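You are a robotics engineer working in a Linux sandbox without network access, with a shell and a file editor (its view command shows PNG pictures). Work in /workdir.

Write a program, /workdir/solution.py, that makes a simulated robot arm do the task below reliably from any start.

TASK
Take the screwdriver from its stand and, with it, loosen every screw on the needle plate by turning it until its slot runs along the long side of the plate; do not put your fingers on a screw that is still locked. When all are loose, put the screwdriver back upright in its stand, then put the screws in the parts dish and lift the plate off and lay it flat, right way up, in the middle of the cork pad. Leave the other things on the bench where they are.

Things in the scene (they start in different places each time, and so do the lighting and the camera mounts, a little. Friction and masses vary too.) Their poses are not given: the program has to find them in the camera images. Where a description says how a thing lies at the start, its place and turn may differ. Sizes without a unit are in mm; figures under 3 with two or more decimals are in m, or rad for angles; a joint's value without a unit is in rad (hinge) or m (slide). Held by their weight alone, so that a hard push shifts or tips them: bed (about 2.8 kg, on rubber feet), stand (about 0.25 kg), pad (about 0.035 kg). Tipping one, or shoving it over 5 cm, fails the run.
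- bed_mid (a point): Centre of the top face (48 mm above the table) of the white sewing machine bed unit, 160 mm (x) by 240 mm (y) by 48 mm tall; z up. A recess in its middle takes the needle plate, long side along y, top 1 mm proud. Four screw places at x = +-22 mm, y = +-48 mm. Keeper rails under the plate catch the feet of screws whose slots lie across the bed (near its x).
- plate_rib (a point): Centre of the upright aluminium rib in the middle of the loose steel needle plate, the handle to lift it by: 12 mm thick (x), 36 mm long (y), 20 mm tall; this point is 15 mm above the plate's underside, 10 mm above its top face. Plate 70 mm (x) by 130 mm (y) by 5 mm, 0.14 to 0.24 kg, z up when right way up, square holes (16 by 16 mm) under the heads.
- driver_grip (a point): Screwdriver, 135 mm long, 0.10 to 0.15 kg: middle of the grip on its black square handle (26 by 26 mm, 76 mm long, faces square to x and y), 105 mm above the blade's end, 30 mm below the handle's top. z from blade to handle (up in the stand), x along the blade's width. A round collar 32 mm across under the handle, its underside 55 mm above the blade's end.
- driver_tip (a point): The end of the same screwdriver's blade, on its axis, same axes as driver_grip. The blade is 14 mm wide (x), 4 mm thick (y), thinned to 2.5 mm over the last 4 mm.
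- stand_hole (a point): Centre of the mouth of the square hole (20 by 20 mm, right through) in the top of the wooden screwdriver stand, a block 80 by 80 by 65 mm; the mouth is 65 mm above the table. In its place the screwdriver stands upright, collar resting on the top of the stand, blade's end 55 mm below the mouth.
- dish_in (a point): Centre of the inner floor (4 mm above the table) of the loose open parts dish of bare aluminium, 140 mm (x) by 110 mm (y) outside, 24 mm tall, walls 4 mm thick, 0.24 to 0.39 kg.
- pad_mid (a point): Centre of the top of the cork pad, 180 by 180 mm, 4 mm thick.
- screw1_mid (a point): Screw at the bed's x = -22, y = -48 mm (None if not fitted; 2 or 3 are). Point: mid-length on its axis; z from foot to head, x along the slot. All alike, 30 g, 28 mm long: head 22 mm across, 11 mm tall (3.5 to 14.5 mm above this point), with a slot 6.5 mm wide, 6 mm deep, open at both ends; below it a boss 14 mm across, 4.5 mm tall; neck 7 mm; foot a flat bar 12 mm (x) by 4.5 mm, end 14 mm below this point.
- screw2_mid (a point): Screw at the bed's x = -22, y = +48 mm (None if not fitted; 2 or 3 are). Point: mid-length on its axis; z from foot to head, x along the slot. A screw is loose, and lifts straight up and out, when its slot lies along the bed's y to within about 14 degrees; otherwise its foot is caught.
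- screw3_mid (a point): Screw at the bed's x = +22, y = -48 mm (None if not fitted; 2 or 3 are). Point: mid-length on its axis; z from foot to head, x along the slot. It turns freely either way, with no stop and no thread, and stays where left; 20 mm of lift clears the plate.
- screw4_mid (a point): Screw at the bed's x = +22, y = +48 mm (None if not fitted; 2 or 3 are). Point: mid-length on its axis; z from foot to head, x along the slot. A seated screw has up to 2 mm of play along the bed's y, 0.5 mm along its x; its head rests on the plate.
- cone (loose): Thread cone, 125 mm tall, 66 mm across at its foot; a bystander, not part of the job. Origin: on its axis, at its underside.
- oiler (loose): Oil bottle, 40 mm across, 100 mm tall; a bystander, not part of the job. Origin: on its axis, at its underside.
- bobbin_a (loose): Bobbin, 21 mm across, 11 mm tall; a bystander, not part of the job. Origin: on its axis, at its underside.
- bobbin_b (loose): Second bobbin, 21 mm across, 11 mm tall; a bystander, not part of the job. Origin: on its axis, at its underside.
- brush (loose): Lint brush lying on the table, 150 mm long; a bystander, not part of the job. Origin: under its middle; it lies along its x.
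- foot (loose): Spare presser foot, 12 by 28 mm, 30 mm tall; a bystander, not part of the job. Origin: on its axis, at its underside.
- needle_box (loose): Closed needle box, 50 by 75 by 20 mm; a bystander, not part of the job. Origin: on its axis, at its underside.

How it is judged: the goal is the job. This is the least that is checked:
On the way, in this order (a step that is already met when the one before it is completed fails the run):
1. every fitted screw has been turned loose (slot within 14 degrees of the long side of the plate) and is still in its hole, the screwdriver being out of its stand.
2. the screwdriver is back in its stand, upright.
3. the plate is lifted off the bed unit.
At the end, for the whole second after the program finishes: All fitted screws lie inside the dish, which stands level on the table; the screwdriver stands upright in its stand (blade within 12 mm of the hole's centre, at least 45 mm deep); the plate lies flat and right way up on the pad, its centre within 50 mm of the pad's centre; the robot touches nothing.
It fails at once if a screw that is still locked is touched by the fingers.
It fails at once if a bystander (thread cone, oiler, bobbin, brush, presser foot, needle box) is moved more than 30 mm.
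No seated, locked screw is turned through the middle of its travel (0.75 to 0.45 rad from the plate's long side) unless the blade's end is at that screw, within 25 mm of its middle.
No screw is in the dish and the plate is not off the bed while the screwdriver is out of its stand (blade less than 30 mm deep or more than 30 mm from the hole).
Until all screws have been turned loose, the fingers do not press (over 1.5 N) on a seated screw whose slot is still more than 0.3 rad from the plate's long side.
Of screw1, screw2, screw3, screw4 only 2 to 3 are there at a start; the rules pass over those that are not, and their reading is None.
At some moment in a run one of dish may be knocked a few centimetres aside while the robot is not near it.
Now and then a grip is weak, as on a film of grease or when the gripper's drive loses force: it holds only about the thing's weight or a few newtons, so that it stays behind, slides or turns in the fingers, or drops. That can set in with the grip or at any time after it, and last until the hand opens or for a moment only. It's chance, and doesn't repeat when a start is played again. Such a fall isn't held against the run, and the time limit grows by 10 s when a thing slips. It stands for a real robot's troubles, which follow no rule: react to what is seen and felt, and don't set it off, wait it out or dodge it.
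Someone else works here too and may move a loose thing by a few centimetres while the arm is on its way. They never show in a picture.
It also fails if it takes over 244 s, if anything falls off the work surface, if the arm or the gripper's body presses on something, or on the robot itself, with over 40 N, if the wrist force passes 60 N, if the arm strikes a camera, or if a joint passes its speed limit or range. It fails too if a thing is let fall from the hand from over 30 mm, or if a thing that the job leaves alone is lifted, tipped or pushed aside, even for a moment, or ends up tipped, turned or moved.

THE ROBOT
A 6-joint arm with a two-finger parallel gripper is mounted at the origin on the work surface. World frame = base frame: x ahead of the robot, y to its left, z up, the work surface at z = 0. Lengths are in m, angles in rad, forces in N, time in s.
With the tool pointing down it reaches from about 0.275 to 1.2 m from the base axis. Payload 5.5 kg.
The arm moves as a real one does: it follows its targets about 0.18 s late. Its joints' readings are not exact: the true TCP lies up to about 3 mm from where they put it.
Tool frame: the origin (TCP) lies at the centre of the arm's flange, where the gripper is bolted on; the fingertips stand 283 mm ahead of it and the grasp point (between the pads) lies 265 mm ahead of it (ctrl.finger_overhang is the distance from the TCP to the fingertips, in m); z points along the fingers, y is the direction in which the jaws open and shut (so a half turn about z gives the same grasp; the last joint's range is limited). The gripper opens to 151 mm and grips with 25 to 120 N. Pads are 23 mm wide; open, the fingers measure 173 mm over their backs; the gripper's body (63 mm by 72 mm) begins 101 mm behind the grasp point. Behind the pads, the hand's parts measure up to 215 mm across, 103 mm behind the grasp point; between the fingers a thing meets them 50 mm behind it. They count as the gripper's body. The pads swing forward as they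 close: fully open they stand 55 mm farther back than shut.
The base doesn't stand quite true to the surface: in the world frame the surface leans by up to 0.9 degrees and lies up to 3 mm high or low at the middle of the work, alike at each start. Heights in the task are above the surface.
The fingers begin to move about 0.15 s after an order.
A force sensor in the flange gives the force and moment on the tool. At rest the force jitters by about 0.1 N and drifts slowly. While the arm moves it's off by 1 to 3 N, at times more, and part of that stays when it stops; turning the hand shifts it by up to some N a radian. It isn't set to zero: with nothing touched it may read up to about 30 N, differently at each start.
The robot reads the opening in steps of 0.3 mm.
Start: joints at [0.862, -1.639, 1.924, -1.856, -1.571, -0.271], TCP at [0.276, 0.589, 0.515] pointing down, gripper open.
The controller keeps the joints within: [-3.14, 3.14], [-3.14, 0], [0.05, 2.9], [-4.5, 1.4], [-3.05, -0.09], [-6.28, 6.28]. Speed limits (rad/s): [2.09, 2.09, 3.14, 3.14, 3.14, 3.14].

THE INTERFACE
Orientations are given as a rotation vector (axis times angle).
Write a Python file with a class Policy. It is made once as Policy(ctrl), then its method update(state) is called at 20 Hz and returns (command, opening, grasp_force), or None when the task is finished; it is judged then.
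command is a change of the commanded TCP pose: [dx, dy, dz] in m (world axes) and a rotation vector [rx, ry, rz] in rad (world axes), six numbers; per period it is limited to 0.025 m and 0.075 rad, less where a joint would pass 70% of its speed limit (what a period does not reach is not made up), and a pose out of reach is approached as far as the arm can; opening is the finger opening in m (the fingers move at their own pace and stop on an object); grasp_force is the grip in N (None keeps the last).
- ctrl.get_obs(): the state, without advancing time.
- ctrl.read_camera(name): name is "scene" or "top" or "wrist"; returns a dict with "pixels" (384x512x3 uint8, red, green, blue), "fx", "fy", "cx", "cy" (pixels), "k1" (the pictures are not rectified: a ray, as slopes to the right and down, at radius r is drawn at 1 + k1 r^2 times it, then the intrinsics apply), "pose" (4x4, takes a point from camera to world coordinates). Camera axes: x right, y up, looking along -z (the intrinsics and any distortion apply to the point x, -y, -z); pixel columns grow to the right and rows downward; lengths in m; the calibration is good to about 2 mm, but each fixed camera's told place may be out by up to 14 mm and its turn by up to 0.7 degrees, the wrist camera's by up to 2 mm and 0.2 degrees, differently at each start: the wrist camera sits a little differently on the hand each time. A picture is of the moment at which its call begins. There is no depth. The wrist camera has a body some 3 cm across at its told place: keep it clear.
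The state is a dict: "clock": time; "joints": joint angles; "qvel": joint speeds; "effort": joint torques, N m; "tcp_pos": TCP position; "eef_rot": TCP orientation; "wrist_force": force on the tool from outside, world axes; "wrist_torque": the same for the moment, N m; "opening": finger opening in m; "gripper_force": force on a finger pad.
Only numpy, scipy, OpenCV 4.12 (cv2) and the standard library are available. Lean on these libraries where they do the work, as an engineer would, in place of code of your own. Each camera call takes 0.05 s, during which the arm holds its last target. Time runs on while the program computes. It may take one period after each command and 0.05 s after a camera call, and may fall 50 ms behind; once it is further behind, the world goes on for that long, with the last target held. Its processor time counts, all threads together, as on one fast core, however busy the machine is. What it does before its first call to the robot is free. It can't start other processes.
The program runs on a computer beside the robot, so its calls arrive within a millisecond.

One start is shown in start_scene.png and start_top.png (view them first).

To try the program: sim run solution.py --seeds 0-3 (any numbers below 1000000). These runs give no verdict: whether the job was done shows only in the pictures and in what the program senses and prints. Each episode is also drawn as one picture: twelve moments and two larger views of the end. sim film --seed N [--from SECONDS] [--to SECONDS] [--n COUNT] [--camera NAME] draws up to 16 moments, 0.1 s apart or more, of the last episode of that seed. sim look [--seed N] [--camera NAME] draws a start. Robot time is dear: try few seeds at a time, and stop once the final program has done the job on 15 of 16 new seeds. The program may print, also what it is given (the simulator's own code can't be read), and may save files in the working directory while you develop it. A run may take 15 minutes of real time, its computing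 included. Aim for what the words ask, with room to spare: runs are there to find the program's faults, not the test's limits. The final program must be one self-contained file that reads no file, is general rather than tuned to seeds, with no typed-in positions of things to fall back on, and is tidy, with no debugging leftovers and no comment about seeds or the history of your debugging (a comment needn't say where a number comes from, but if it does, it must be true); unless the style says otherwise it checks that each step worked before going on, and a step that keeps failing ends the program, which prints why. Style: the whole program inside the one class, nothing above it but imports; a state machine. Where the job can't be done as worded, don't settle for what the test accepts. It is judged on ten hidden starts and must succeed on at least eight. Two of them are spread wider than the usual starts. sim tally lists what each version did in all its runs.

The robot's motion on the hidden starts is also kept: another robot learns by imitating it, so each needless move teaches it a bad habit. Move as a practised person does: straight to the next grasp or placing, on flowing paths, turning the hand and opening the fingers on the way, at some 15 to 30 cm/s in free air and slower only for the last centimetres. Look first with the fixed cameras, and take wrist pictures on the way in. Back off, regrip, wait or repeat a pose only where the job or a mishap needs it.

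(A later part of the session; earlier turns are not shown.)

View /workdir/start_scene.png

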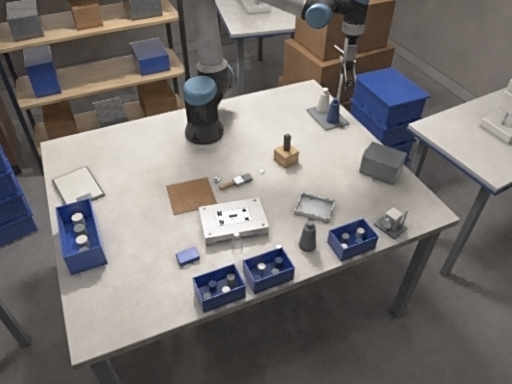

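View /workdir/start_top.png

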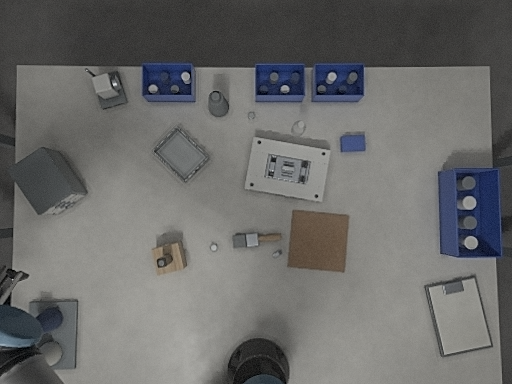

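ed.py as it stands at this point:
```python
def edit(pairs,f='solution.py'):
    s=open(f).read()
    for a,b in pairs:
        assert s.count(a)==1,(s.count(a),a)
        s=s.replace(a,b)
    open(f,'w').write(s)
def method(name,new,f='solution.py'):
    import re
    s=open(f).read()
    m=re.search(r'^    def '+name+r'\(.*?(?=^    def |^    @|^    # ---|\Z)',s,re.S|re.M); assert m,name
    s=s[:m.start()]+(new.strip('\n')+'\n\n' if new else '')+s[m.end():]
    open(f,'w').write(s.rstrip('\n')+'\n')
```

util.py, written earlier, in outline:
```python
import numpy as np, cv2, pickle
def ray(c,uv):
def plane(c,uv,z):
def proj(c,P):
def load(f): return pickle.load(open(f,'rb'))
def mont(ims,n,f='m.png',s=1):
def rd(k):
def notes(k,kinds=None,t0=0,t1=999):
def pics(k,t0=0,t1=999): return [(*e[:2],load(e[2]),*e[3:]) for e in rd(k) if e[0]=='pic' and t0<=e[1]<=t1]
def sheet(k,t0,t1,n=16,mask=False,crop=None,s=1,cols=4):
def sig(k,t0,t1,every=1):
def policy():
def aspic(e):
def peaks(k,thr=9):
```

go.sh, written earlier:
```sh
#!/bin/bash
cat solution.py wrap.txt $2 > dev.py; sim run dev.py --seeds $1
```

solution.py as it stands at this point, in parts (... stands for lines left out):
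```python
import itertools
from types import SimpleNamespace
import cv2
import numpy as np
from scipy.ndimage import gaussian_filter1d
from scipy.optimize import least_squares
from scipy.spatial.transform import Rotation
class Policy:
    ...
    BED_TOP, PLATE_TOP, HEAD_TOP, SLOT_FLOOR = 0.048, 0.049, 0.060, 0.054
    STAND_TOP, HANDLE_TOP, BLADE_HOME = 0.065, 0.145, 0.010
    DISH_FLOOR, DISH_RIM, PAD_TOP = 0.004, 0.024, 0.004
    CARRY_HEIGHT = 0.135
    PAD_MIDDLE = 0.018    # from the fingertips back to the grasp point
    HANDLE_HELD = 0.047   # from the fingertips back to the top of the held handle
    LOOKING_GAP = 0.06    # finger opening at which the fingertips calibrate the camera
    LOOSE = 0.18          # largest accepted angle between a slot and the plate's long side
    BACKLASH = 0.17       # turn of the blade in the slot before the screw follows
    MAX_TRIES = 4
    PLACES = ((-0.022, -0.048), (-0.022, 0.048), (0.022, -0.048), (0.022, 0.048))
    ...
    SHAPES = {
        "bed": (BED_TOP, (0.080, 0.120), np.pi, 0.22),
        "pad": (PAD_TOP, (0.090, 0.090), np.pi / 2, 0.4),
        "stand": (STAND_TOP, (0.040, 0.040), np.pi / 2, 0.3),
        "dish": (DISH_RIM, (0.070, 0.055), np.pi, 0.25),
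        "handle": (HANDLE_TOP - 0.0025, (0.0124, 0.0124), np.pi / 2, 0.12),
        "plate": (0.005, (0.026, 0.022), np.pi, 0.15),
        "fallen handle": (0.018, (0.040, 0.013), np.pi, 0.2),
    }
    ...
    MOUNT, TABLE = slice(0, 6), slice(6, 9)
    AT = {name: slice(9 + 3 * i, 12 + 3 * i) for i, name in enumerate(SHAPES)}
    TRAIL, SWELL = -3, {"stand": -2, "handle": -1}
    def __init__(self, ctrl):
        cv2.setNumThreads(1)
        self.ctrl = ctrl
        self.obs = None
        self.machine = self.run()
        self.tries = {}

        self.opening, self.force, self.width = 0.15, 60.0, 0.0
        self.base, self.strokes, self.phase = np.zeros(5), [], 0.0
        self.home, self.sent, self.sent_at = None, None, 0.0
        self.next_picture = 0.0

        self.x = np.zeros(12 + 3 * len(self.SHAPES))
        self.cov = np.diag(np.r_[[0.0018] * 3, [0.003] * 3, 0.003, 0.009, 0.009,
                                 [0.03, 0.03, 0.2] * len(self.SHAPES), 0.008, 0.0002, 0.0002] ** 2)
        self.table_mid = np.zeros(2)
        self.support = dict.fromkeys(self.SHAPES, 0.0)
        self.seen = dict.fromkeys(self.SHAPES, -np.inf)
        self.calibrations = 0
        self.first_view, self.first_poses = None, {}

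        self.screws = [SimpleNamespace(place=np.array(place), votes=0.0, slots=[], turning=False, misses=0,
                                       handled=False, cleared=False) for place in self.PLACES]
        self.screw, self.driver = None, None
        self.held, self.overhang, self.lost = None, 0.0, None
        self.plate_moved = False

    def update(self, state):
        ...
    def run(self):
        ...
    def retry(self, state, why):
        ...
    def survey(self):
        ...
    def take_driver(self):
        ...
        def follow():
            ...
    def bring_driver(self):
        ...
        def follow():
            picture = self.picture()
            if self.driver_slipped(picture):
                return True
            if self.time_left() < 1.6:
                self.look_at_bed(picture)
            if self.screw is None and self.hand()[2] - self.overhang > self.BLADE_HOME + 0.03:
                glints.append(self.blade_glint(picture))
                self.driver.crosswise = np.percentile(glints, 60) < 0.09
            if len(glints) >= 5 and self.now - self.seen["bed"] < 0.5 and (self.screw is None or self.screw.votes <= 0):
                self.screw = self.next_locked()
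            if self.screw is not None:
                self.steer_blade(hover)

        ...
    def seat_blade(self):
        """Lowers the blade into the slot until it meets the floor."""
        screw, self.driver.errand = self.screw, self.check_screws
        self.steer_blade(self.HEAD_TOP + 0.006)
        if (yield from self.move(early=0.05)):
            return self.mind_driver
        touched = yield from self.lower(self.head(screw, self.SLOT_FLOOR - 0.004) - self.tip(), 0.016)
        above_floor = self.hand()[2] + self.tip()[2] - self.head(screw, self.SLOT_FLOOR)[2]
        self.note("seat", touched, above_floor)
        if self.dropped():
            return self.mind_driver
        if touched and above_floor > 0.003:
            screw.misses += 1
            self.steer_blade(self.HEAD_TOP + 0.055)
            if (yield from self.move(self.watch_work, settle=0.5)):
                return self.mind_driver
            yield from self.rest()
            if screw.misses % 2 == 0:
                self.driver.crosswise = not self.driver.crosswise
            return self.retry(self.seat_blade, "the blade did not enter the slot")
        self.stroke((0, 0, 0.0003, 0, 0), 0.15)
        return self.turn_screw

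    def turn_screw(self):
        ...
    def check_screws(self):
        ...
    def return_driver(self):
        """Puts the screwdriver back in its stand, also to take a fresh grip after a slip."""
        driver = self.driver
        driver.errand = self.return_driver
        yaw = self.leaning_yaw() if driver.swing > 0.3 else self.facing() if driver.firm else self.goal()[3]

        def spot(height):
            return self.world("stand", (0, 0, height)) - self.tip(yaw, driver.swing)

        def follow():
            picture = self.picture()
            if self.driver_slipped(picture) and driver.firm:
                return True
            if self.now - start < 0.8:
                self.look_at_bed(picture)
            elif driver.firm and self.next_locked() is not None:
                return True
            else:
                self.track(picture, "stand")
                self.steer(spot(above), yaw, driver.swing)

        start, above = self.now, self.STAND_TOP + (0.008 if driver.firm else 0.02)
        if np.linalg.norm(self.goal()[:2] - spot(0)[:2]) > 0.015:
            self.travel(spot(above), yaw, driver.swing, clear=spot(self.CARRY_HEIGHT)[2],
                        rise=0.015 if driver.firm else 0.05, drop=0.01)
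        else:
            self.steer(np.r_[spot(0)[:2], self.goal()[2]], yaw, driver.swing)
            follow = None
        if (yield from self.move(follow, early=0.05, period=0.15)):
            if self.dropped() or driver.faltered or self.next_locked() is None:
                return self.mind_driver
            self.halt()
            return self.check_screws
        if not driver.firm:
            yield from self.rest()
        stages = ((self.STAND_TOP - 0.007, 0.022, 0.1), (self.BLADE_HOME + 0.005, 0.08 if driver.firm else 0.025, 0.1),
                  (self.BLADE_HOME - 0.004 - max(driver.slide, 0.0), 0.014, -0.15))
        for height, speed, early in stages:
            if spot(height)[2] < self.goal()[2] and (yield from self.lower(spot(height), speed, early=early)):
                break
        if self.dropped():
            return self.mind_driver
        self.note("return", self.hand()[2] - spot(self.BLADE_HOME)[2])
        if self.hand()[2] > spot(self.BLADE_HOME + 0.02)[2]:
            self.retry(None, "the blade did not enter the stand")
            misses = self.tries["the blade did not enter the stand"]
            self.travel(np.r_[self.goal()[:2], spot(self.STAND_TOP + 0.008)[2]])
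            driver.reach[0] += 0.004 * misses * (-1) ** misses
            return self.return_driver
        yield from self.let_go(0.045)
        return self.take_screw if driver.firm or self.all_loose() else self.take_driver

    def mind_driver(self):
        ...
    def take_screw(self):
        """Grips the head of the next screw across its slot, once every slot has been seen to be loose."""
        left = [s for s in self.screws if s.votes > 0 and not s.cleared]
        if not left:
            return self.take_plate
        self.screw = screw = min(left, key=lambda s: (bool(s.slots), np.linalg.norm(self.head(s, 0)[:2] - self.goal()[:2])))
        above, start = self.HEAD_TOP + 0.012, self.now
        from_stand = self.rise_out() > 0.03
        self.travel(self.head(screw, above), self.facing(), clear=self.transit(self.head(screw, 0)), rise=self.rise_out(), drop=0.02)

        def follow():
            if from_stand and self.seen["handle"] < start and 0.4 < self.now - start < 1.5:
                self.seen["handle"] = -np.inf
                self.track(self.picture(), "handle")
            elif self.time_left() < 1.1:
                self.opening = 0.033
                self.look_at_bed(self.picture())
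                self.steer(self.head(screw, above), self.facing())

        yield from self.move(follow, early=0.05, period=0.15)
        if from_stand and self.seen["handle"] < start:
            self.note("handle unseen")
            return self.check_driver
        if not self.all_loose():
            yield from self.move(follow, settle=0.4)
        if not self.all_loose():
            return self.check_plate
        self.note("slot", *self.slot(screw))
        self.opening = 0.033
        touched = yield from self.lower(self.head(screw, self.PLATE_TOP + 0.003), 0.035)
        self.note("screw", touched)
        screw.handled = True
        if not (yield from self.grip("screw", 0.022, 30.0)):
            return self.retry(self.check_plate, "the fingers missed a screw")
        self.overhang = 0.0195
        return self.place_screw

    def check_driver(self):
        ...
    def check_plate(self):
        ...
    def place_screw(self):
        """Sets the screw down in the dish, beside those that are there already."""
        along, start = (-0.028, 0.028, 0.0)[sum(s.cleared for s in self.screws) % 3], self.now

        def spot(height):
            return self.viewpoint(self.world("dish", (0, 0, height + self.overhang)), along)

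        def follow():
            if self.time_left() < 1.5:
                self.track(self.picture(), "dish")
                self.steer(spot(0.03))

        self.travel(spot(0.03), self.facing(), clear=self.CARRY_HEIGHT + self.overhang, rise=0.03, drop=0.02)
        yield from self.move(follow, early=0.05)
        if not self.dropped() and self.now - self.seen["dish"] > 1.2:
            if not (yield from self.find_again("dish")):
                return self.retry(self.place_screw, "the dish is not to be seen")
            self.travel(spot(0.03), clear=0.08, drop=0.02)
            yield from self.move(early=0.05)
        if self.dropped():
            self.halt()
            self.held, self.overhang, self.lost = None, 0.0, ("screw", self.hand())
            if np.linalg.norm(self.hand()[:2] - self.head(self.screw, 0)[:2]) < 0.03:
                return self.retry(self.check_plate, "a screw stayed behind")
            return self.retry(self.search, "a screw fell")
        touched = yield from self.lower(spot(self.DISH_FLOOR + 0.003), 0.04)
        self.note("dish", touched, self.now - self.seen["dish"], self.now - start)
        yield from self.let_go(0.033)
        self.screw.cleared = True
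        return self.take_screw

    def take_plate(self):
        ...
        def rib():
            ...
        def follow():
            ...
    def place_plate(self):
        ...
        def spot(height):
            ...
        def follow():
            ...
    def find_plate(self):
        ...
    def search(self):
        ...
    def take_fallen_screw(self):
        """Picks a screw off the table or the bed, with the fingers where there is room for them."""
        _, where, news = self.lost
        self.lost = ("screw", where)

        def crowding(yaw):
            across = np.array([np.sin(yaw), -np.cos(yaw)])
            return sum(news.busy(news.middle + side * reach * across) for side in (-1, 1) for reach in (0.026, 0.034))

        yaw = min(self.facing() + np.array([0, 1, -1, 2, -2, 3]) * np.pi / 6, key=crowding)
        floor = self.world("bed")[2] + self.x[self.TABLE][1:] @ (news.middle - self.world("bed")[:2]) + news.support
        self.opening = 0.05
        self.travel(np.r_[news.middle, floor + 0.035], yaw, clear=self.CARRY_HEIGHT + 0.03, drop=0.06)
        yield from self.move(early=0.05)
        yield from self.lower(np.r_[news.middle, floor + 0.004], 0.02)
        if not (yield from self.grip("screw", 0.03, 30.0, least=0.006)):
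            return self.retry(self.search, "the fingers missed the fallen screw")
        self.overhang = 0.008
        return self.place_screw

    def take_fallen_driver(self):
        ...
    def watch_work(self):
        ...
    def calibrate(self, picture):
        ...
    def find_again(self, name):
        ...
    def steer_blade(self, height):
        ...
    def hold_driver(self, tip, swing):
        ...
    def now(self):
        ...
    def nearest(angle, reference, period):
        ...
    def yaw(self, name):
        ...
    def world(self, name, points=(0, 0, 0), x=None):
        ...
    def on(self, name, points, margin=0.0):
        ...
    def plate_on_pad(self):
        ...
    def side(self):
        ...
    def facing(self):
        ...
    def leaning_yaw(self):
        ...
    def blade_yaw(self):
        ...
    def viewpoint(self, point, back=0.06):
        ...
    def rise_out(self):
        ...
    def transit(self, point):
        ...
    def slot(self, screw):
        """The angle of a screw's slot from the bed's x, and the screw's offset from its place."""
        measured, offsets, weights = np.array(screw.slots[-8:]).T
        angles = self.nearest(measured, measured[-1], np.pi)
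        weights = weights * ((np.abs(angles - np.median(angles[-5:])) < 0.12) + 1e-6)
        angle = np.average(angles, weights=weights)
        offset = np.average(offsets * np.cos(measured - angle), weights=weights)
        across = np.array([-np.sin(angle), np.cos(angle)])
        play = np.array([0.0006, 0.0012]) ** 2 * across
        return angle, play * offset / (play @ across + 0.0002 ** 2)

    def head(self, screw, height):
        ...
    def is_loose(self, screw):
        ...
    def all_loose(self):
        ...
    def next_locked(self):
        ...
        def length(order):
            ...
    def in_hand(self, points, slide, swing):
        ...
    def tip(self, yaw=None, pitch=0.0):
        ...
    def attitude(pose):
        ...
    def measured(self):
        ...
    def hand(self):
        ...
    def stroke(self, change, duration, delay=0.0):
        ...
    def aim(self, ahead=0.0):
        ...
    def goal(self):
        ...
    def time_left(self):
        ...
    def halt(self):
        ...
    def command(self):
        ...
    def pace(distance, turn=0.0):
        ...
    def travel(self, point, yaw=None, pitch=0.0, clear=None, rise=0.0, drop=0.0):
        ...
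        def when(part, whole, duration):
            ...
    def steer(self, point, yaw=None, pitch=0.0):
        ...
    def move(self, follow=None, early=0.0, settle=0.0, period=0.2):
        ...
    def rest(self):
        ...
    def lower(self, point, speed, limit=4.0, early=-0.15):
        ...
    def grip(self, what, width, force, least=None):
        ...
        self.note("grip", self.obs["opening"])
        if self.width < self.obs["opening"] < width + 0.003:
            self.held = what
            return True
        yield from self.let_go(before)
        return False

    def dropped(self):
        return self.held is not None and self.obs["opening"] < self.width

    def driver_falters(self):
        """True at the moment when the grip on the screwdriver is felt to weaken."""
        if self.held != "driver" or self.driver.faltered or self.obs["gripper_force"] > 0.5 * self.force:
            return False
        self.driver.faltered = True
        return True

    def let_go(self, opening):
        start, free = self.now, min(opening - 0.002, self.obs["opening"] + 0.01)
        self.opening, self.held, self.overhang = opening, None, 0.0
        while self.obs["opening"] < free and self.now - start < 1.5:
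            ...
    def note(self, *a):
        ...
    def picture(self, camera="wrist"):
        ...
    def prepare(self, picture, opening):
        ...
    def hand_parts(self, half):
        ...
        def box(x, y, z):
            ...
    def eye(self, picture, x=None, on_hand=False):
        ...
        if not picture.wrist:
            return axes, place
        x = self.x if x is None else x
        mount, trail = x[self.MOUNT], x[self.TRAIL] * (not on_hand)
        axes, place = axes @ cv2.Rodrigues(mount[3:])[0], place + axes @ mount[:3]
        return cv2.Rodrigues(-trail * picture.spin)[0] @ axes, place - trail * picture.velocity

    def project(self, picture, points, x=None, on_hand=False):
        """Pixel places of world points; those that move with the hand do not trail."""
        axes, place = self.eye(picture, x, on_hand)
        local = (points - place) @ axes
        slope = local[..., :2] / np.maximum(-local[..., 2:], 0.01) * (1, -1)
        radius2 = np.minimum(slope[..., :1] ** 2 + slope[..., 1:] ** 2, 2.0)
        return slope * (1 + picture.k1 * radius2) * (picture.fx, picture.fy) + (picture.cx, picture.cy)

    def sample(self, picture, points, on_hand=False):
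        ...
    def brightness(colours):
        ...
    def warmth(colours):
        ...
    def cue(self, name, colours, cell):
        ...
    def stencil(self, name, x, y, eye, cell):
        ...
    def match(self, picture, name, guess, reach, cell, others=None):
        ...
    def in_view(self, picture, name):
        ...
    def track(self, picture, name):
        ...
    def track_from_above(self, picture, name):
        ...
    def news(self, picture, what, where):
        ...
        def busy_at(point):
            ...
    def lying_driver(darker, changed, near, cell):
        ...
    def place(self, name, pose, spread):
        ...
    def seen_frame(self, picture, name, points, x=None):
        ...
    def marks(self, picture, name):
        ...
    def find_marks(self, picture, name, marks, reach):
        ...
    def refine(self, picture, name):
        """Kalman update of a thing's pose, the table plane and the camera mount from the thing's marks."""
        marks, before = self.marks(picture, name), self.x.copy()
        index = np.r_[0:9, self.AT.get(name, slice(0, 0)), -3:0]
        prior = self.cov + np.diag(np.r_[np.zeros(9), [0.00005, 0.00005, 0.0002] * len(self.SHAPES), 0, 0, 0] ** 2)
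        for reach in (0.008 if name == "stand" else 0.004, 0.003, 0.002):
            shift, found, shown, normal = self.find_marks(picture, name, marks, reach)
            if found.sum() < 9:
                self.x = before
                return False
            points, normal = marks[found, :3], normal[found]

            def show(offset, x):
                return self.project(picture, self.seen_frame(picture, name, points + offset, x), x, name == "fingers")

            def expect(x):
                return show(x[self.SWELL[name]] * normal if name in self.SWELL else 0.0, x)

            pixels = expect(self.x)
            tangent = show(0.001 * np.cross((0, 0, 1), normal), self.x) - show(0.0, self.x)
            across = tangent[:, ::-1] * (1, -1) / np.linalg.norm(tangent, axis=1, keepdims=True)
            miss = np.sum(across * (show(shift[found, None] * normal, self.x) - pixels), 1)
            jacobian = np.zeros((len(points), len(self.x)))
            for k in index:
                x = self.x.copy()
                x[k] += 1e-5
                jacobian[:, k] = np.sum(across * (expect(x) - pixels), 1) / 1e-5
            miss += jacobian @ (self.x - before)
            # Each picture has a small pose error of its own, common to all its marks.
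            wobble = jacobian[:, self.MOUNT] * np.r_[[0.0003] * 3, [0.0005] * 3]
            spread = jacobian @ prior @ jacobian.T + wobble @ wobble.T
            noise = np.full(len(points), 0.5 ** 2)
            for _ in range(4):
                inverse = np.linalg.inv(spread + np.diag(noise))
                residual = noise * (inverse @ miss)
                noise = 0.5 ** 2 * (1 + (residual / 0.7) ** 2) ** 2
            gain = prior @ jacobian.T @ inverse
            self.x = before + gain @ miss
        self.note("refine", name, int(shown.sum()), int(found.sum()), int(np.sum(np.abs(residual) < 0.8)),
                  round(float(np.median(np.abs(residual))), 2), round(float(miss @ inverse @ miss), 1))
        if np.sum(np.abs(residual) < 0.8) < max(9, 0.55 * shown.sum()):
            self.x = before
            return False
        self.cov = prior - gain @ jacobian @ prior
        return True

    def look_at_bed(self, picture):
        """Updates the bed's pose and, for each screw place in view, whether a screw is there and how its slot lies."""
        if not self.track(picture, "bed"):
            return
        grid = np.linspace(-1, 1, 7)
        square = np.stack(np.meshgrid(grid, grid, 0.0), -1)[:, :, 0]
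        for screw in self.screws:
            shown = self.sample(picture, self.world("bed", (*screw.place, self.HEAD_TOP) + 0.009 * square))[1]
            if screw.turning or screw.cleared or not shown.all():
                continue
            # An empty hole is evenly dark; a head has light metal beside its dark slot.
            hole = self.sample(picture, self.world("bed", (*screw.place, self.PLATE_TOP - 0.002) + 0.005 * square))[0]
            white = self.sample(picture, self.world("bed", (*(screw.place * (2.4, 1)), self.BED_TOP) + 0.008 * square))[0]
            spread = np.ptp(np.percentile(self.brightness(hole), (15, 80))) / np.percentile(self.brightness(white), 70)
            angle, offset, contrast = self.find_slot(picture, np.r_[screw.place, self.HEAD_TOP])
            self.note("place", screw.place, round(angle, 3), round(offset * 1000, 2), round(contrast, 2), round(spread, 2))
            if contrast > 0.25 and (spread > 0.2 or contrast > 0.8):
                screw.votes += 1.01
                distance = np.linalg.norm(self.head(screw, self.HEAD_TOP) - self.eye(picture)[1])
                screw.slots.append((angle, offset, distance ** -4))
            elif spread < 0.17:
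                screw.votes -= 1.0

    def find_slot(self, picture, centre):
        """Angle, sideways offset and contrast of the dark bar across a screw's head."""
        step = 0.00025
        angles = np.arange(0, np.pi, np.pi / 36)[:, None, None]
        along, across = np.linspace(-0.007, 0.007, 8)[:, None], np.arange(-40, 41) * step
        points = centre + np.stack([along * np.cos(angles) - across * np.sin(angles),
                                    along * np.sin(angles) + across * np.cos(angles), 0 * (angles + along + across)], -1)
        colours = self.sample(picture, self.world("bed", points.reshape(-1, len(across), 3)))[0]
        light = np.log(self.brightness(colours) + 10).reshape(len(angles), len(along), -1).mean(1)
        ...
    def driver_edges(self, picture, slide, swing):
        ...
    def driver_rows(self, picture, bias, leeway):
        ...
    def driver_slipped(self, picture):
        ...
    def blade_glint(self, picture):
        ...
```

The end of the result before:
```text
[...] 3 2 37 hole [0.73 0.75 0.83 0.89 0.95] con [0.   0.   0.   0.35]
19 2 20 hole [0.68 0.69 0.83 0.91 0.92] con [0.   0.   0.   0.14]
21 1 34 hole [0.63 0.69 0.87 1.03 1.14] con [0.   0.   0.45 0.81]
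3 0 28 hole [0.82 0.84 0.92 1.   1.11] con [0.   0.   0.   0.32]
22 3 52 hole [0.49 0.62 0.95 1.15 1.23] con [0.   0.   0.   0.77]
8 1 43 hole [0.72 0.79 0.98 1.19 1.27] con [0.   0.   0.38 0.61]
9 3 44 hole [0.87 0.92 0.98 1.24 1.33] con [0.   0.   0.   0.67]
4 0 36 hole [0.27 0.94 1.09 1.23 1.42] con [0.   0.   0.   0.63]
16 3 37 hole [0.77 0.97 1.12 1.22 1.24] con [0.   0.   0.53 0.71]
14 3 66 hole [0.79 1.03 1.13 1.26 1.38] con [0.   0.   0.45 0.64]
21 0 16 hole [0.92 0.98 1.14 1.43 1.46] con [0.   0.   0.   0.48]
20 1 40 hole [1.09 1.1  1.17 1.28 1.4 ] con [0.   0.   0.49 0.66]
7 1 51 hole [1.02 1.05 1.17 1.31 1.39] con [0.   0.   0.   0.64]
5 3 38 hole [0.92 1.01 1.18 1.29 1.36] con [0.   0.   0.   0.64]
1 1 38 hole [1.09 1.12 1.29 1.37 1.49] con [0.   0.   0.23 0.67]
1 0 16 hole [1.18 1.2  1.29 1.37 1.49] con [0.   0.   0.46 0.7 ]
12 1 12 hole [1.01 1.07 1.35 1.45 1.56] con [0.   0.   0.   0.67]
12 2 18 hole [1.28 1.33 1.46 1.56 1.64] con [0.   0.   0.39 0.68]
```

```bash
cd /workdir; python3 - <<'E'
from ed import *
edit([
('''        self.x = np.zeros(12 + 3 * len(self.SHAPES))
''','''        self.x = np.zeros(12 + 3 * len(self.SHAPES))
        self.x[self.TRAIL] = 0.004
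'''),
('0.008, 0.0002, 0.0002]','0.006, 0.0002, 0.0002]'),
('''            # Each picture has a small pose error of its own, common to all its marks.
            wobble = jacobian[:, self.MOUNT] * np.r_[[0.0003] * 3, [0.0005] * 3]
''','''            # Each picture has a small error of pose and time of its own, common to all its marks.
            wobble = jacobian[:, np.r_[0:6, self.TRAIL]] * np.r_[[0.0003] * 3, [0.0005] * 3, 0.002]
'''),
('''            noise = np.full(len(points), 0.5 ** 2)
''','''            blur = 1 + self.smear(picture, self.seen_frame(picture, name, (0, 0, 0))) / 0.003
            noise = np.full(len(points), (0.5 * blur) ** 2)
'''),
('residual = noise * (inverse @ miss)\n                noise = 0.5 ** 2 * (1 + (residual / 0.7) ** 2) ** 2','residual = noise * (inverse @ miss) / blur\n                noise = (0.5 * blur * (1 + (residual / 0.7) ** 2)) ** 2'),
('''    def project(self''','''    def smear(self, picture, point):
        """Half the length of the motion blur at a point."""
        sight = point - picture.pose[:3, 3]
        motion = picture.velocity + np.cross(picture.spin, sight)
        return np.linalg.norm(np.cross(motion, sight)) / np.linalg.norm(sight) * max(self.x[self.TRAIL], 0.001)

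    def project(self'''),
('self.SLOT_FLOOR - 0.004) - self.tip(), 0.016)','self.SLOT_FLOOR - 0.005) - self.tip(), 0.016, limit=3.0)'),
('self.BLADE_HOME - 0.004 - max','self.BLADE_HOME - 0.005 - max'),
('''        if not (yield from self.grip("screw", 0.022, 30.0)):''','''        if not (yield from self.grip("screw", 0.022, 25.0, stop=0.019)):'''),
('self.grip("screw", 0.03, 30.0, least=0.006)','self.grip("screw", 0.03, 25.0)'),
('''        yield from self.let_go(0.033)
        self.screw.cleared = True
''','''        yield from self.let_go(0.04)
        while self.obs["gripper_force"] > 2.0:
            self.retry(None, "a screw clings to a finger")
            yield from self.grip("screw", 0.03, 25.0, stop=0.02)
            yield from self.let_go(0.06)
        self.screw.cleared = True
'''),
('''        self.travel(self.head(screw, above), self.facing(), clear''','''        self.travel(self.head(screw, above), self.facing(), clear'''),
('''        measured, offsets, weights = np.array(screw.slots[-8:]).T
        angles = self.nearest(measured, measured[-1], np.pi)
        weights = weights * ((np.abs(angles - np.median(angles[-5:])) < 0.12) + 1e-6)
        angle = np.average(angles, weights=weights)
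''','''        measured, offsets, weights = np.array(screw.slots[-12:]).T
        agree = np.abs(np.sin(measured[:, None] - measured)) < 0.1
        best = np.argmax(agree @ weights)
        weights = weights * agree[best]
        angle = np.average(self.nearest(measured, measured[best], np.pi), weights=weights)
'''),
])
method('grip','''
    def grip(self, what, width, force, stop=0.0):
        """Closes the fingers, at most to `stop`. True if they hold something; if not, they open again."""
        before, start, last = self.opening, self.now, np.inf
        self.opening, self.force, self.held = stop, force, what
        while self.now - start < 0.3 or (abs(self.obs["opening"] - last) > 1e-4 and self.now - start < 2.0):
            last = self.obs["opening"]
            yield
        self.note("grip", self.obs["opening"])
        if self.obs["opening"] < width + 0.003 and not self.dropped():
            return True
        yield from self.let_go(before)
        return False
''')
method('dropped','''
    def dropped(self):
        """Whether the fingers have closed on nothing."""
        if self.held is None:
            return False
        if self.opening == 0.0:
            return self.obs["opening"] < 0.005
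        return self.obs["opening"] < self.opening + 0.001 and self.obs["gripper_force"] < 0.3
''')
edit([('self.opening, self.force, self.width = 0.15, 60.0, 0.0','self.opening, self.force = 0.15, 30.0')])
method('look_at_bed','''
    def look_at_bed(self, picture):
        """Updates the bed's pose and, for each screw place in view, whether a screw is there and how its slot lies."""
        if not self.track(picture, "bed"):
            return
        steps = np.arange(-12, 13) * 0.001
        square = np.stack(np.meshgrid(steps, steps, 0.0), -1)[:, :, 0]
        for screw in self.screws:
            head = self.world("bed", (*screw.place, self.HEAD_TOP) + 0.75 * square)
            smear = self.smear(picture, head[12, 12])
            if screw.turning or screw.cleared or smear > 0.002 or not self.sample(picture, head)[1].all():
                continue
            # An empty hole is a dark square with lighter plate all round it.
            colours = self.sample(picture, self.world("bed", (*screw.place, self.PLATE_TOP) + square))[0]
            light = np.log(self.brightness(colours) + 10)
            rims = [np.median(np.rot90(light, k)[1:3, 7:18]) for k in range(4)]
            hole = sorted(rims)[1] - np.percentile(light[7:18, 7:18], 80)
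            if hole > 0.3:
                screw.votes -= 1.0
                continue
            angle, offset, contrast = self.find_slot(picture, np.r_[screw.place, self.HEAD_TOP])
            self.note("place", screw.place, round(angle, 3), round(offset * 1000, 2), round(contrast, 2), round(hole, 2), round(smear * 1000, 1))
            if contrast > 0.22:
                distance = np.linalg.norm(head[12, 12] - self.eye(picture)[1])
                screw.votes += 1.01
                screw.slots.append((angle, offset, distance ** -4 / (1 + (smear / 0.0005) ** 2)))
''')
E
time ./go.sh 12,15,19,20; python3 -c "
from util import *
for k in range(23,27):grips(k);peaks(k,14)"
```

```text
seed 12: ran (105.27 s, 1.18 s of it while the program computed)
  peaks (forces smoothed over 0.04 s; joint_speed as a share of its limit): {'wrist_N': 23.44, 'joint_speed': 0.43}; upsets: ['dish knocked at 9.8 s']
  printed:
    log 23
    5.4 mind 0.0165 -0.0053 0.0259 5.4203
    5.4 s: the screwdriver slid in the fingers
    8.3 return -0.0209
    13.6 blade -0.5961 False [0.35 0.59 0.57 0.15 0.2  0.25]
    15.1 seat True -0.0003
    21.3 seat True -0.0008
    27.2 seat True -0.0009
    31.8 mind 0.045 -0.126 0.0253 30.3699
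    31.8 s: the screwdriver slid in the fingers
    35.2 return 0.0084
    38.0 s: the screwdriver is not in its stand
    40.9 level 0.64954317
    40.9 news {'middle': array([0.48387999, 0.08832734]), 'heading': np.float64(1.3962634015954636), 'support': np.float64(0.0)}
    58.3 return 0.0021
    64.7 blade 0.3398 False [0.89 0.63 0.12 0.26 0.45 0.44 0.43 0.07 0.   0.49 0.  ]
    70.5 return -0.001
    73.0 slot 1.5584 [-0.0007  0.    ]
    77.8 dish False 1.05 3.65
    81.2 slot 1.5383 [-0.0007  0.0001]
    86.2 dish False 1.0 3.8
    89.3 slot 1.5939 [-0.0006 -0.0001]
    94.6 dish False 1.0 4.0
    102.7 pad True -0.0008 1.55
    end 104.0 mount/table [-1.2 -0.3 -2.6  1.1 -1.6 -2.3 -0.5 -4.   5.4]
seed 15: ran (67.01 s, 0.66 s of it while the program computed)
  peaks (forces smoothed over 0.04 s; joint_speed as a share of its limit): {'wrist_N': 15.09, 'joint_speed': 0.41}; upsets: ['dish knocked at 27.5 s']
  printed:
    log 26
    7.1 blade -0.3728 False [0.   0.72 0.23 0.11 0.09 0.33 0.35]
    8.6 seat True -0.0017
    13.0 seat True 0.0026
    18.0 seat True -0.0035
    23.3 seat True -0.0037
    29.7 return -0.0017
    32.7 slot 1.5366 [-0.0005  0.0001]
    37.7 dish False 1.15 3.75
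    40.4 slot 1.5415 [-0.0007  0.0001]
    44.9 dish False 1.05 3.25
    47.6 slot 1.5379 [-0.0003  0.    ]
    49.1 s: a screw stayed behind
    50.4 s: the screws needed a second look
    51.1 slot 1.5693 [ 0. -0.]
    55.9 dish False 1.0 3.6
    56.1 s: a screw clings to a finger
    64.5 pad True -0.0019 1.6
    end 65.7 mount/table [ 1.6  0.3 -1.1  0.1  1.8 -2.3  1.1 -5.5  2.6]
seed 19: ran (74.38 s, 0.82 s of it while the program computed)
  peaks (forces smoothed over 0.04 s; joint_speed as a share of its limit): {'wrist_N': 16.65, 'joint_speed': 0.43}; upsets: ['dish knocked at 7.5 s']
  printed:
    log 24
    4.7 mind 0.0171 0.0006 0.0256 9.4374
    4.7 s: the screwdriver slid in the fingers
    7.5 return -0.0216
    13.2 blade 0.5143 False [0.19 1.04 0.05 0.48 0.5  0.68 0.71 0.7  0.68 0.53 0.65]
    14.7 seat True -0.0011
    20.0 seat True -0.0016
    24.1 mind 0.0031 0.0006 0.025 37.0786
    24.1 s: the screwdriver slid in the fingers
    30.6 return 0.0015
    35.3 blade 0.1779 False [0.41 0.76 0.49 0.16 0.25]
    36.8 seat True -0.0018
    43.2 return -0.0003
    45.8 slot 1.5952 [-0.0011 -0.0001]
    50.3 dish False 0.95 3.35
    52.8 slot 1.5207 [-0.0007  0.0001]
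    56.8 dish False 1.0 2.8
    59.4 slot 1.5368 [-0.0006  0.0001]
    64.0 dish False 1.0 3.4
    71.9 pad True -0.0007 1.65
    end 73.1 mount/table [ 0.2  0.9 -0.8 -2.5  0.9 -0.3  0.7  1.   5.1]
seed 20: ran (86.13 s, 2.28 s of it while the program computed)
  peaks (forces smoothed over 0.04 s; joint_speed as a share of its limit): {'wrist_N': 13.7, 'joint_speed': 0.61}; upsets: ['dish was moved 26 mm at 3.6 s']
  printed:
    log 25
    6.6 blade 0.0482 False [0.18 0.55 0.   0.17 0.47 0.38]
    8.2 seat True -0.0017
    14.7 seat True -0.0017
    19.6 mind 0.045 -0.127 0.0253 29.8338
    19.6 s: the screwdriver slid in the fingers
    25.4 return 0.0077
    28.5 s: the fingers missed the handle
    30.1 s: the screwdriver is not in its stand
    32.9 level 0.7269461
    32.9 news {'middle': array([0.4507143 , 0.21735014]), 'heading': np.float64(3.665191429188092), 'support': np.float64(0.0)}
    40.0 s: the fingers missed the fallen screwdriver
    44.1 level 0.72763145
    44.1 news {'middle': array([0.4507143 , 0.21735014]), 'heading': np.float64(3.665191429188092), 'support': np.float64(0.0)}
    51.2 s: the fingers missed the fallen screwdriver
    55.3 level 0.7272513
    55.3 news {'middle': array([0.4507143 , 0.21735014]), 'heading': np.float64(3.665191429188092), 'support': np.float64(0.0)}
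    62.4 s: the fingers missed the fallen screwdriver
    66.5 level 0.7207354
    66.5 news {'middle': array([0.4507143 , 0.21735014]), 'heading': np.float64(3.665191429188092), 'support': np.float64(0.0)}
    73.6 s: the fingers missed the fallen screwdriver
    77.7 level 0.7219746
    77.7 news {'middle': array([0.4507143 , 0.21735014]), 'heading': np.float64(3.665191429188092), 'support': np.float64(0.0)}
    Giving up in take_fallen_driver: the fingers missed the fallen screwdriver
    end 84.8 mount/table [-1.2  0.4 -0.7 -0.6 -1.  -2.1  1.8 -5.7  5. ]
seed 12 drawn, picture: /workdir/pics/film_33_12.png
seed 15 drawn, picture: /workdir/pics/film_33_15.png
seed 19 drawn, picture: /workdir/pics/film_33_19.png
seed 20 drawn, picture: /workdir/pics/film_33_20.png
4 run
23 5:25mm/30N/0.20s 11:25mm/31N/24.10s 49:22mm/50N/9.95s 63:25mm/31N/8.15s 74:19mm/16N/3.85s 82:19mm/16N/4.00s 91:19mm/16N/4.20s 99:10mm/31N/3.95s
23 15.07 turn_screw [-1.6  2.1 14.8]
23 21.32 turn_screw [-2.9  3.3 19.7]
23 27.17 turn_screw [-2.9  3.2 18.5]
23 35.22 return_driver [-4.8 -3.7 26.6]
23 48.17 take_fallen_driver [ 1.3 11.9 14.4]
23 58.33 return_driver [-1.2 -3.9 15. ]
23 98.88 take_plate [ 1.6  1.4 23.9]
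23 102.72 place_plate [-4.2  4.8 17.6]
24 4:25mm/30N/0.20s 10:25mm/31N/20.40s 33:25mm/31N/10.25s 47:19mm/15N/3.55s 54:19mm/15N/3.00s 61:19mm/14N/0.10s 68:10mm/31N/4.25s
24 20.02 turn_screw [-3.2  0.7 16.5]
24 30.62 return_driver [-2.6 -0.9 15.9]
24 36.83 turn_screw [-2.8  0.5 14.6]
24 43.17 return_driver [-3.6 -1.5 20.1]
24 67.72 take_plate [-0.3 -1.  22.9]
24 71.88 place_plate [-4.3  4.5 18.8]
25 4:25mm/30N/21.15s 28:0mm/0N/0.00s 40:0mm/0N/0.00s 51:0mm/0N/0.00s 62:0mm/0N/0.00s 73:0mm/0N/0.00s 85:0mm/0N/0.00s
25 8.15 turn_screw [-1.7 -0.1 15.3]
25 14.70 turn_screw [-2.1  1.  16.8]
25 25.40 return_driver [-4.3 -1.2 16.8]
26 5:25mm/31N/25.35s 34:19mm/11N/0.00s 42:19mm/13N/0.00s 49:19mm/12N/0.00s 52:19mm/18N/0.15s 57:20mm/2N/0.00s 61:10mm/31N/4.00s
26 8.61 turn_screw [-2.7  1.1 17.9]
26 29.66 return_driver [-3.4 -1.5 18. ]
26 60.56 take_plate [ 1.4  0.6 20.4]
26 64.46 place_plate [-2.5  5.4 17.6]

real	3m17.741s
user	0m0.036s
sys	0m0.003s
```

```bash
cd /workdir && wc -l solution.py && sed -n 1,420p solution.py
```

```bash
cd /workdir && sed -n 420,800p solution.py
```

```bash
cd /workdir && sed -n 800,1250p solution.py
```

```bash
cd /workdir && cat util.py wrap.txt go.sh ed.py; sim tally
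```

```text
1325 solution.py
import itertools
from types import SimpleNamespace

import cv2
import numpy as np
from scipy.ndimage import gaussian_filter1d
from scipy.optimize import least_squares
from scipy.spatial.transform import Rotation


class Policy:
    """Loosens the needle plate's screws, clears them into the dish and lays the plate on the pad.

    A state machine: each state is a generator that yields once per control period and returns the
    next state. The hand's pose is (x, y, z of the fingertips, yaw, pitch). One Kalman filter holds
    the poses of the things, the table's plane and the error of the wrist camera's mount.
    """

    # Heights above the table, in m.
    BED_TOP, PLATE_TOP, HEAD_TOP, SLOT_FLOOR = 0.048, 0.049, 0.060, 0.054
    STAND_TOP, HANDLE_TOP, BLADE_HOME = 0.065, 0.145, 0.010
    DISH_FLOOR, DISH_RIM, PAD_TOP = 0.004, 0.024, 0.004
    CARRY_HEIGHT = 0.135

    PAD_MIDDLE = 0.018    # from the fingertips back to the grasp point
    HANDLE_HELD = 0.047   # from the fingertips back to the top of the held handle
    LOOKING_GAP = 0.06    # finger opening at which the fingertips calibrate the camera
    LOOSE = 0.18          # largest accepted angle between a slot and the plate's long side
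    BACKLASH = 0.17       # turn of the blade in the slot before the screw follows
    MAX_TRIES = 4
    PLACES = ((-0.022, -0.048), (-0.022, 0.048), (0.022, -0.048), (0.022, 0.048))

    # For each thing: height of the face that is matched, half sizes, period of its symmetry, least score.
    SHAPES = {
        "bed": (BED_TOP, (0.080, 0.120), np.pi, 0.22),
        "pad": (PAD_TOP, (0.090, 0.090), np.pi / 2, 0.4),
        "stand": (STAND_TOP, (0.040, 0.040), np.pi / 2, 0.3),
        "dish": (DISH_RIM, (0.070, 0.055), np.pi, 0.25),
        "handle": (HANDLE_TOP - 0.0025, (0.0124, 0.0124), np.pi / 2, 0.12),
        "plate": (0.005, (0.026, 0.022), np.pi, 0.15),
        "fallen handle": (0.018, (0.040, 0.013), np.pi, 0.2),
    }

    # Layout of the filter's state: camera mount error, table plane, x, y, yaw of each thing, the time by which
    # a blurred picture trails the hand, and how much larger than their nominal size the outlined things look.
    MOUNT, TABLE = slice(0, 6), slice(6, 9)
    AT = {name: slice(9 + 3 * i, 12 + 3 * i) for i, name in enumerate(SHAPES)}
    TRAIL, SWELL = -3, {"stand": -2, "handle": -1}

    def __init__(self, ctrl):
        cv2.setNumThreads(1)
        self.ctrl = ctrl
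        self.obs = None
        self.machine = self.run()
        self.tries = {}

        self.opening, self.force = 0.15, 30.0
        self.base, self.strokes, self.phase = np.zeros(5), [], 0.0
        self.home, self.sent, self.sent_at = None, None, 0.0
        self.next_picture = 0.0

        self.x = np.zeros(12 + 3 * len(self.SHAPES))
        self.x[self.TRAIL] = 0.004
        self.cov = np.diag(np.r_[[0.0018] * 3, [0.003] * 3, 0.003, 0.009, 0.009,
                                 [0.03, 0.03, 0.2] * len(self.SHAPES), 0.006, 0.0002, 0.0002] ** 2)
        self.table_mid = np.zeros(2)
        self.support = dict.fromkeys(self.SHAPES, 0.0)
        self.seen = dict.fromkeys(self.SHAPES, -np.inf)
        self.calibrations = 0
        self.first_view, self.first_poses = None, {}

        self.screws = [SimpleNamespace(place=np.array(place), votes=0.0, slots=[], turning=False, misses=0,
                                       handled=False, cleared=False) for place in self.PLACES]
        self.screw, self.driver = None, None
        self.held, self.overhang, self.lost = None, 0.0, None
        self.plate_moved = False

    def update(self, state):
        self.obs = state
        if self.sent is None:
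            self.sent = self.measured()
            self.base = self.hand()
            self.home = self.base.copy()
        if next(self.machine, "end") == "end":
            return None
        return self.command(), self.opening, self.force

    def run(self):
        state = self.survey
        try:
            while state is not None:
                state = yield from state()
        except RuntimeError as why:
            print(f"Giving up in {state.__name__}: {why}")

    def retry(self, state, why):
        """Counts a mishap and gives the state that deals with it, unless it keeps happening."""
        self.tries[why] = self.tries.get(why, 0) + 1
        if self.tries[why] > self.MAX_TRIES:
            raise RuntimeError(why)
        print(f"{self.now:.1f} s: {why}")
        return state

    # ------------------------------------------------------------------ states: the screwdriver

    def survey(self):
        """Finds the things roughly with the top camera."""
        self.first_view, self.first_poses = self.picture("top"), {}
        for name in ("bed", "pad", "stand", "dish"):
            pose = self.match(self.first_view, name, (0.58, 0.0, 0.0), (0.33, 0.6, np.pi), 0.003, self.first_poses)
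            if pose is None:
                yield
                return self.retry(self.survey, f"the top camera does not show the {name}")
            self.first_poses[name] = self.x[self.AT[name]] = pose
        self.table_mid = self.first_poses["bed"][:2]
        yield
        return self.take_driver

    def take_driver(self):
        """Goes to the stand, finding the handle on the way in, and grips it."""
        self.opening, self.seen["handle"] = self.LOOKING_GAP, -np.inf
        above, lookout = self.HANDLE_TOP + 0.015, self.HANDLE_TOP + 0.06
        self.travel(self.world("stand", (0, 0, lookout)), 0.0, clear=lookout, rise=self.rise_out())

        def follow():
            if self.time_left() > 1.7:
                return
            picture = self.picture()
            self.calibrate(picture)
            if self.track(picture, "stand"):
                self.track(picture, "handle")
            if self.seen["handle"] > -np.inf:
                yaw = self.nearest(self.yaw("handle"), self.goal()[3], np.pi / 2)
                self.steer(self.world("handle", (0, 0, above)), yaw)
            else:
                self.steer(self.world("stand", (0, 0, lookout)))

        yield from self.move(follow, early=0.1)
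        if self.seen["handle"] == -np.inf:
            yield from self.move(follow, settle=0.6)
        if self.seen["handle"] == -np.inf:
            self.lost = ("driver", self.hand())
            return self.retry(self.search, "the screwdriver is not in its stand")
        if (yield from self.lower(self.world("handle", (0, 0, self.HANDLE_TOP - self.HANDLE_HELD)), 0.08, limit=8.0)):
            return self.retry(self.take_driver, "the fingers struck the screwdriver")
        if not (yield from self.grip("driver", 0.026, 30.0)):
            return self.retry(self.take_driver, "the fingers missed the handle")
        self.hold_driver(self.world("handle", (0, 0, self.BLADE_HOME)), 0.0)
        picture = self.picture()
        self.driver.bias = self.driver_rows(picture, (0.0, 0.0), 7.0)
        return self.bring_driver

    def bring_driver(self):
        """Takes the screwdriver to the bed, finding the lie of its blade and the screws on the way."""
        self.screw, self.driver.errand = None, self.bring_driver
        hover, glints = self.HEAD_TOP + 0.045, []
        rise = self.world("stand", (0, 0, self.STAND_TOP + 0.015))[2] + self.overhang - self.goal()[2]
        self.travel(self.world("bed", (0, 0, hover)) - self.tip(), clear=self.CARRY_HEIGHT + self.overhang, rise=rise)

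        def follow():
            picture = self.picture()
            if self.driver_slipped(picture):
                return True
            if self.time_left() < 1.6:
                self.look_at_bed(picture)
            if self.screw is None and self.hand()[2] - self.overhang > self.BLADE_HOME + 0.03:
                glints.append(self.blade_glint(picture))
                self.driver.crosswise = np.percentile(glints, 60) < 0.09
            if len(glints) >= 5 and self.now - self.seen["bed"] < 0.5 and (self.screw is None or self.screw.votes <= 0):
                self.screw = self.next_locked()
            if self.screw is not None:
                self.steer_blade(hover)

        if (yield from self.move(follow, early=0.15, period=0.15)):
            return self.mind_driver
        self.note("blade", self.yaw("handle"), self.driver.crosswise, np.round(glints, 2))
        return self.seat_blade if self.screw is not None else self.check_screws

    def seat_blade(self):
        """Lowers the blade into the slot until it meets the floor."""
        screw, self.driver.errand = self.screw, self.check_screws
        self.steer_blade(self.HEAD_TOP + 0.006)
        if (yield from self.move(early=0.05)):
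            return self.mind_driver
        touched = yield from self.lower(self.head(screw, self.SLOT_FLOOR - 0.005) - self.tip(), 0.016, limit=3.0)
        above_floor = self.hand()[2] + self.tip()[2] - self.head(screw, self.SLOT_FLOOR)[2]
        self.note("seat", touched, above_floor)
        if self.dropped():
            return self.mind_driver
        if touched and above_floor > 0.003:
            screw.misses += 1
            self.steer_blade(self.HEAD_TOP + 0.055)
            if (yield from self.move(self.watch_work, settle=0.5)):
                return self.mind_driver
            yield from self.rest()
            if screw.misses % 2 == 0:
                self.driver.crosswise = not self.driver.crosswise
            return self.retry(self.seat_blade, "the blade did not enter the slot")
        self.stroke((0, 0, 0.0003, 0, 0), 0.15)
        return self.turn_screw

    def turn_screw(self):
        """Turns the slot along the plate and moves on to the next locked screw."""
        screw, angle = self.screw, self.slot(self.screw)[0]
        turn = self.nearest(np.pi / 2, angle, np.pi) - angle
        if abs(turn) > 0.9:
            way = self.side() * (-1 if self.driver.crosswise else 1)
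            turn = way * (way * turn % np.pi)
        else:
            self.retry(None, "a screw needs a second turn")
        turn += np.sign(turn) * self.BACKLASH
        yaw = self.goal()[3]
        self.stroke((*(self.tip(yaw) - self.tip(yaw + turn)), turn, 0), self.pace(0, turn), delay=0.05)
        screw.turning, screw.slots = True, []
        cut_short = yield from self.move(self.watch_work, settle=0.15, period=0.3)
        screw.turning = False
        if cut_short:
            return self.mind_driver
        self.screw = self.next_locked()
        if self.screw is None:
            return self.return_driver if all(s.votes for s in self.screws) else self.check_screws
        yaw = self.blade_yaw()
        self.travel(self.head(self.screw, self.HEAD_TOP + 0.006) - self.tip(yaw), yaw,
                    clear=self.HEAD_TOP + 0.025 + self.overhang, rise=0.012, drop=0.006)
        return self.mind_driver if (yield from self.move(self.watch_work, early=0.15)) else self.seat_blade

    def check_screws(self):
        """Shows the whole plate to the wrist camera when the state of a screw is in doubt."""
        spot = self.viewpoint(self.world("bed", (0, 0, self.HEAD_TOP + 0.05))) - self.tip()
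        self.travel(spot, clear=spot[2], rise=0.012)
        if (yield from self.move(self.watch_work, settle=0.6)):
            return self.mind_driver
        self.screw = self.next_locked()
        if self.screw is not None:
            return self.seat_blade
        return self.return_driver if self.all_loose() else self.retry(self.check_screws, "the screws cannot be made out")

    def return_driver(self):
        """Puts the screwdriver back in its stand, also to take a fresh grip after a slip."""
        driver = self.driver
        driver.errand = self.return_driver
        yaw = self.leaning_yaw() if driver.swing > 0.3 else self.facing() if driver.firm else self.goal()[3]

        def spot(height):
            return self.world("stand", (0, 0, height)) - self.tip(yaw, driver.swing)

        def follow():
            picture = self.picture()
            if self.driver_slipped(picture) and driver.firm:
                return True
            if self.now - start < 0.8:
                self.look_at_bed(picture)
            elif driver.firm and self.next_locked() is not None:
                return True
            else:
                self.track(picture, "stand")
                self.steer(spot(above), yaw, driver.swing)

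        start, above = self.now, self.STAND_TOP + (0.008 if driver.firm else 0.02)
        if np.linalg.norm(self.goal()[:2] - spot(0)[:2]) > 0.015:
            self.travel(spot(above), yaw, driver.swing, clear=spot(self.CARRY_HEIGHT)[2],
                        rise=0.015 if driver.firm else 0.05, drop=0.01)
        else:
            self.steer(np.r_[spot(0)[:2], self.goal()[2]], yaw, driver.swing)
            follow = None
        if (yield from self.move(follow, early=0.05, period=0.15)):
            if self.dropped() or driver.faltered or self.next_locked() is None:
                return self.mind_driver
            self.halt()
            return self.check_screws
        if not driver.firm:
            yield from self.rest()
        stages = ((self.STAND_TOP - 0.007, 0.022, 0.1), (self.BLADE_HOME + 0.005, 0.08 if driver.firm else 0.025, 0.1),
                  (self.BLADE_HOME - 0.005 - max(driver.slide, 0.0), 0.014, -0.15))
        for height, speed, early in stages:
            if spot(height)[2] < self.goal()[2] and (yield from self.lower(spot(height), speed, early=early)):
                break
        if self.dropped():
            return self.mind_driver
        self.note("return", self.hand()[2] - spot(self.BLADE_HOME)[2])
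        if self.hand()[2] > spot(self.BLADE_HOME + 0.02)[2]:
            self.retry(None, "the blade did not enter the stand")
            misses = self.tries["the blade did not enter the stand"]
            self.travel(np.r_[self.goal()[:2], spot(self.STAND_TOP + 0.008)[2]])
            driver.reach[0] += 0.004 * misses * (-1) ** misses
            return self.return_driver
        yield from self.let_go(0.045)
        return self.take_screw if driver.firm or self.all_loose() else self.take_driver

    def mind_driver(self):
        """Stops to see what a slip has done: carries on if the grip is sound again, else regrips or fetches."""
        driver, where = self.driver, self.hand()
        self.halt()
        for _ in range(5):
            self.driver_slipped(self.picture())
            yield
        self.note("mind", driver.slide, driver.swing, self.obs["opening"], self.obs["gripper_force"])
        if self.dropped():
            self.held, self.overhang, self.lost = None, 0.0, ("driver", where)
            if np.linalg.norm(where[:2] - self.world("stand")[:2]) < 0.015:
                return self.retry(self.take_driver, "the screwdriver stayed behind")
            return self.retry(self.search, "the screwdriver fell")
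        recovered = driver.faltered and self.obs["gripper_force"] > 0.8 * self.force and driver.doubts == 0
        if recovered and driver.slide < 0.02 and abs(driver.swing) < 0.03:
            driver.faltered = False
            return self.retry(driver.errand, "the grip on the screwdriver faltered")
        driver.firm, driver.faltered = False, True
        return self.retry(self.return_driver, "the screwdriver slid in the fingers")

    # ------------------------------------------------------------------ states: the screws and the plate

    def take_screw(self):
        """Grips the head of the next screw across its slot, once every slot has been seen to be loose."""
        left = [s for s in self.screws if s.votes > 0 and not s.cleared]
        if not left:
            return self.take_plate
        self.screw = screw = min(left, key=lambda s: (bool(s.slots), np.linalg.norm(self.head(s, 0)[:2] - self.goal()[:2])))
        above, start = self.HEAD_TOP + 0.012, self.now
        from_stand = self.rise_out() > 0.03
        self.travel(self.head(screw, above), self.facing(), clear=self.transit(self.head(screw, 0)), rise=self.rise_out(), drop=0.02)

        def follow():
            if from_stand and self.seen["handle"] < start and 0.4 < self.now - start < 1.5:
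                self.seen["handle"] = -np.inf
                self.track(self.picture(), "handle")
            elif self.time_left() < 1.1:
                self.opening = 0.033
                self.look_at_bed(self.picture())
                self.steer(self.head(screw, above), self.facing())

        yield from self.move(follow, early=0.05, period=0.15)
        if from_stand and self.seen["handle"] < start:
            self.note("handle unseen")
            return self.check_driver
        if not self.all_loose():
            yield from self.move(follow, settle=0.4)
        if not self.all_loose():
            return self.check_plate
        self.note("slot", *self.slot(screw))
        self.opening = 0.033
        touched = yield from self.lower(self.head(screw, self.PLATE_TOP + 0.003), 0.035)
        self.note("screw", touched)
        screw.handled = True
        if not (yield from self.grip("screw", 0.022, 25.0, stop=0.019)):
            return self.retry(self.check_plate, "the fingers missed a screw")
        self.overhang = 0.0195
        return self.place_screw

    def check_driver(self):
        """Goes back for a look when the screwdriver was not seen standing as the hand left it."""
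        self.travel(self.viewpoint(self.world("stand", (0, 0, self.HANDLE_TOP + 0.05)), 0.03), clear=self.HANDLE_TOP, rise=0.05)
        yield from self.move(settle=0.3)
        picture = self.picture()
        if self.track(picture, "stand") and self.track(picture, "handle"):
            return self.retry(self.take_screw, "the screwdriver needed a second look")
        self.lost = ("driver", self.hand())
        return self.retry(self.search, "the screwdriver is not in its stand")

    def check_plate(self):
        """Looks afresh at the screws that should still be on the plate."""
        left = [s for s in self.screws if s.votes > 0 and not s.cleared]
        where = self.hand()
        self.travel(self.viewpoint(self.world("bed", (0, 0, self.HEAD_TOP + 0.05))), self.facing(),
                    clear=self.transit(self.world("bed")), rise=0.02)
        self.opening = 0.033
        yield from self.move()
        for screw in left:
            screw.votes, screw.slots = 0.1, []
        yield from self.move(lambda: self.look_at_bed(self.picture()), settle=0.6, period=0.15)
        if self.screw.votes <= 0 or (self.screw.handled and not self.screw.slots):
            self.lost = ("screw", where)
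            return self.retry(self.search, "a screw has left its hole")
        if self.all_loose():
            return self.retry(self.take_screw, "the screws needed a second look")
        if self.next_locked() is not None and not any(s.cleared for s in self.screws):
            return self.retry(self.take_driver, "a screw is still locked")
        return self.retry(self.check_plate, "the screws left are not seen to be loose")

    def place_screw(self):
        """Sets the screw down in the dish, beside those that are there already."""
        along, start = (-0.028, 0.028, 0.0)[sum(s.cleared for s in self.screws) % 3], self.now

        def spot(height):
            return self.viewpoint(self.world("dish", (0, 0, height + self.overhang)), along)

        def follow():
            if self.time_left() < 1.5:
                self.track(self.picture(), "dish")
                self.steer(spot(0.03))

        self.travel(spot(0.03), self.facing(), clear=self.CARRY_HEIGHT + self.overhang, rise=0.03, drop=0.02)
        yield from self.move(follow, early=0.05)
        if not self.dropped() and self.now - self.seen["dish"] > 1.2:
            if not (yield from self.find_again("dish")):
                return self.retry(self.place_screw, "the dish is not to be seen")
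            self.travel(spot(0.03), clear=0.08, drop=0.02)
            yield from self.move(early=0.05)
        if self.dropped():
            self.halt()
            self.held, self.overhang, self.lost = None, 0.0, ("screw", self.hand())
            if np.linalg.norm(self.hand()[:2] - self.head(self.screw, 0)[:2]) < 0.03:
                return self.retry(self.check_plate, "a screw stayed behind")
            return self.retry(self.search, "a screw fell")
        touched = yield from self.lower(spot(self.DISH_FLOOR + 0.003), 0.04)
        self.note("dish", touched, self.now - self.seen["dish"], self.now - start)
        yield from self.let_go(0.04)
        while self.obs["gripper_force"] > 2.0:
            self.retry(None, "a screw clings to a finger")
            yield from self.grip("screw", 0.03, 25.0, stop=0.02)
            yield from self.let_go(0.06)
        self.screw.cleared = True
        return self.take_screw

    def take_plate(self):
        """Grips the plate's rib, in the bed's recess or wherever the plate has come to lie."""
        name, top = ("plate", 0.005) if self.plate_moved else ("bed", self.PLATE_TOP)

        def rib():
            return self.world(name, (0, 0, top + 0.03)), self.nearest(self.yaw(name) + np.pi / 2, self.goal()[3], np.pi)
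```

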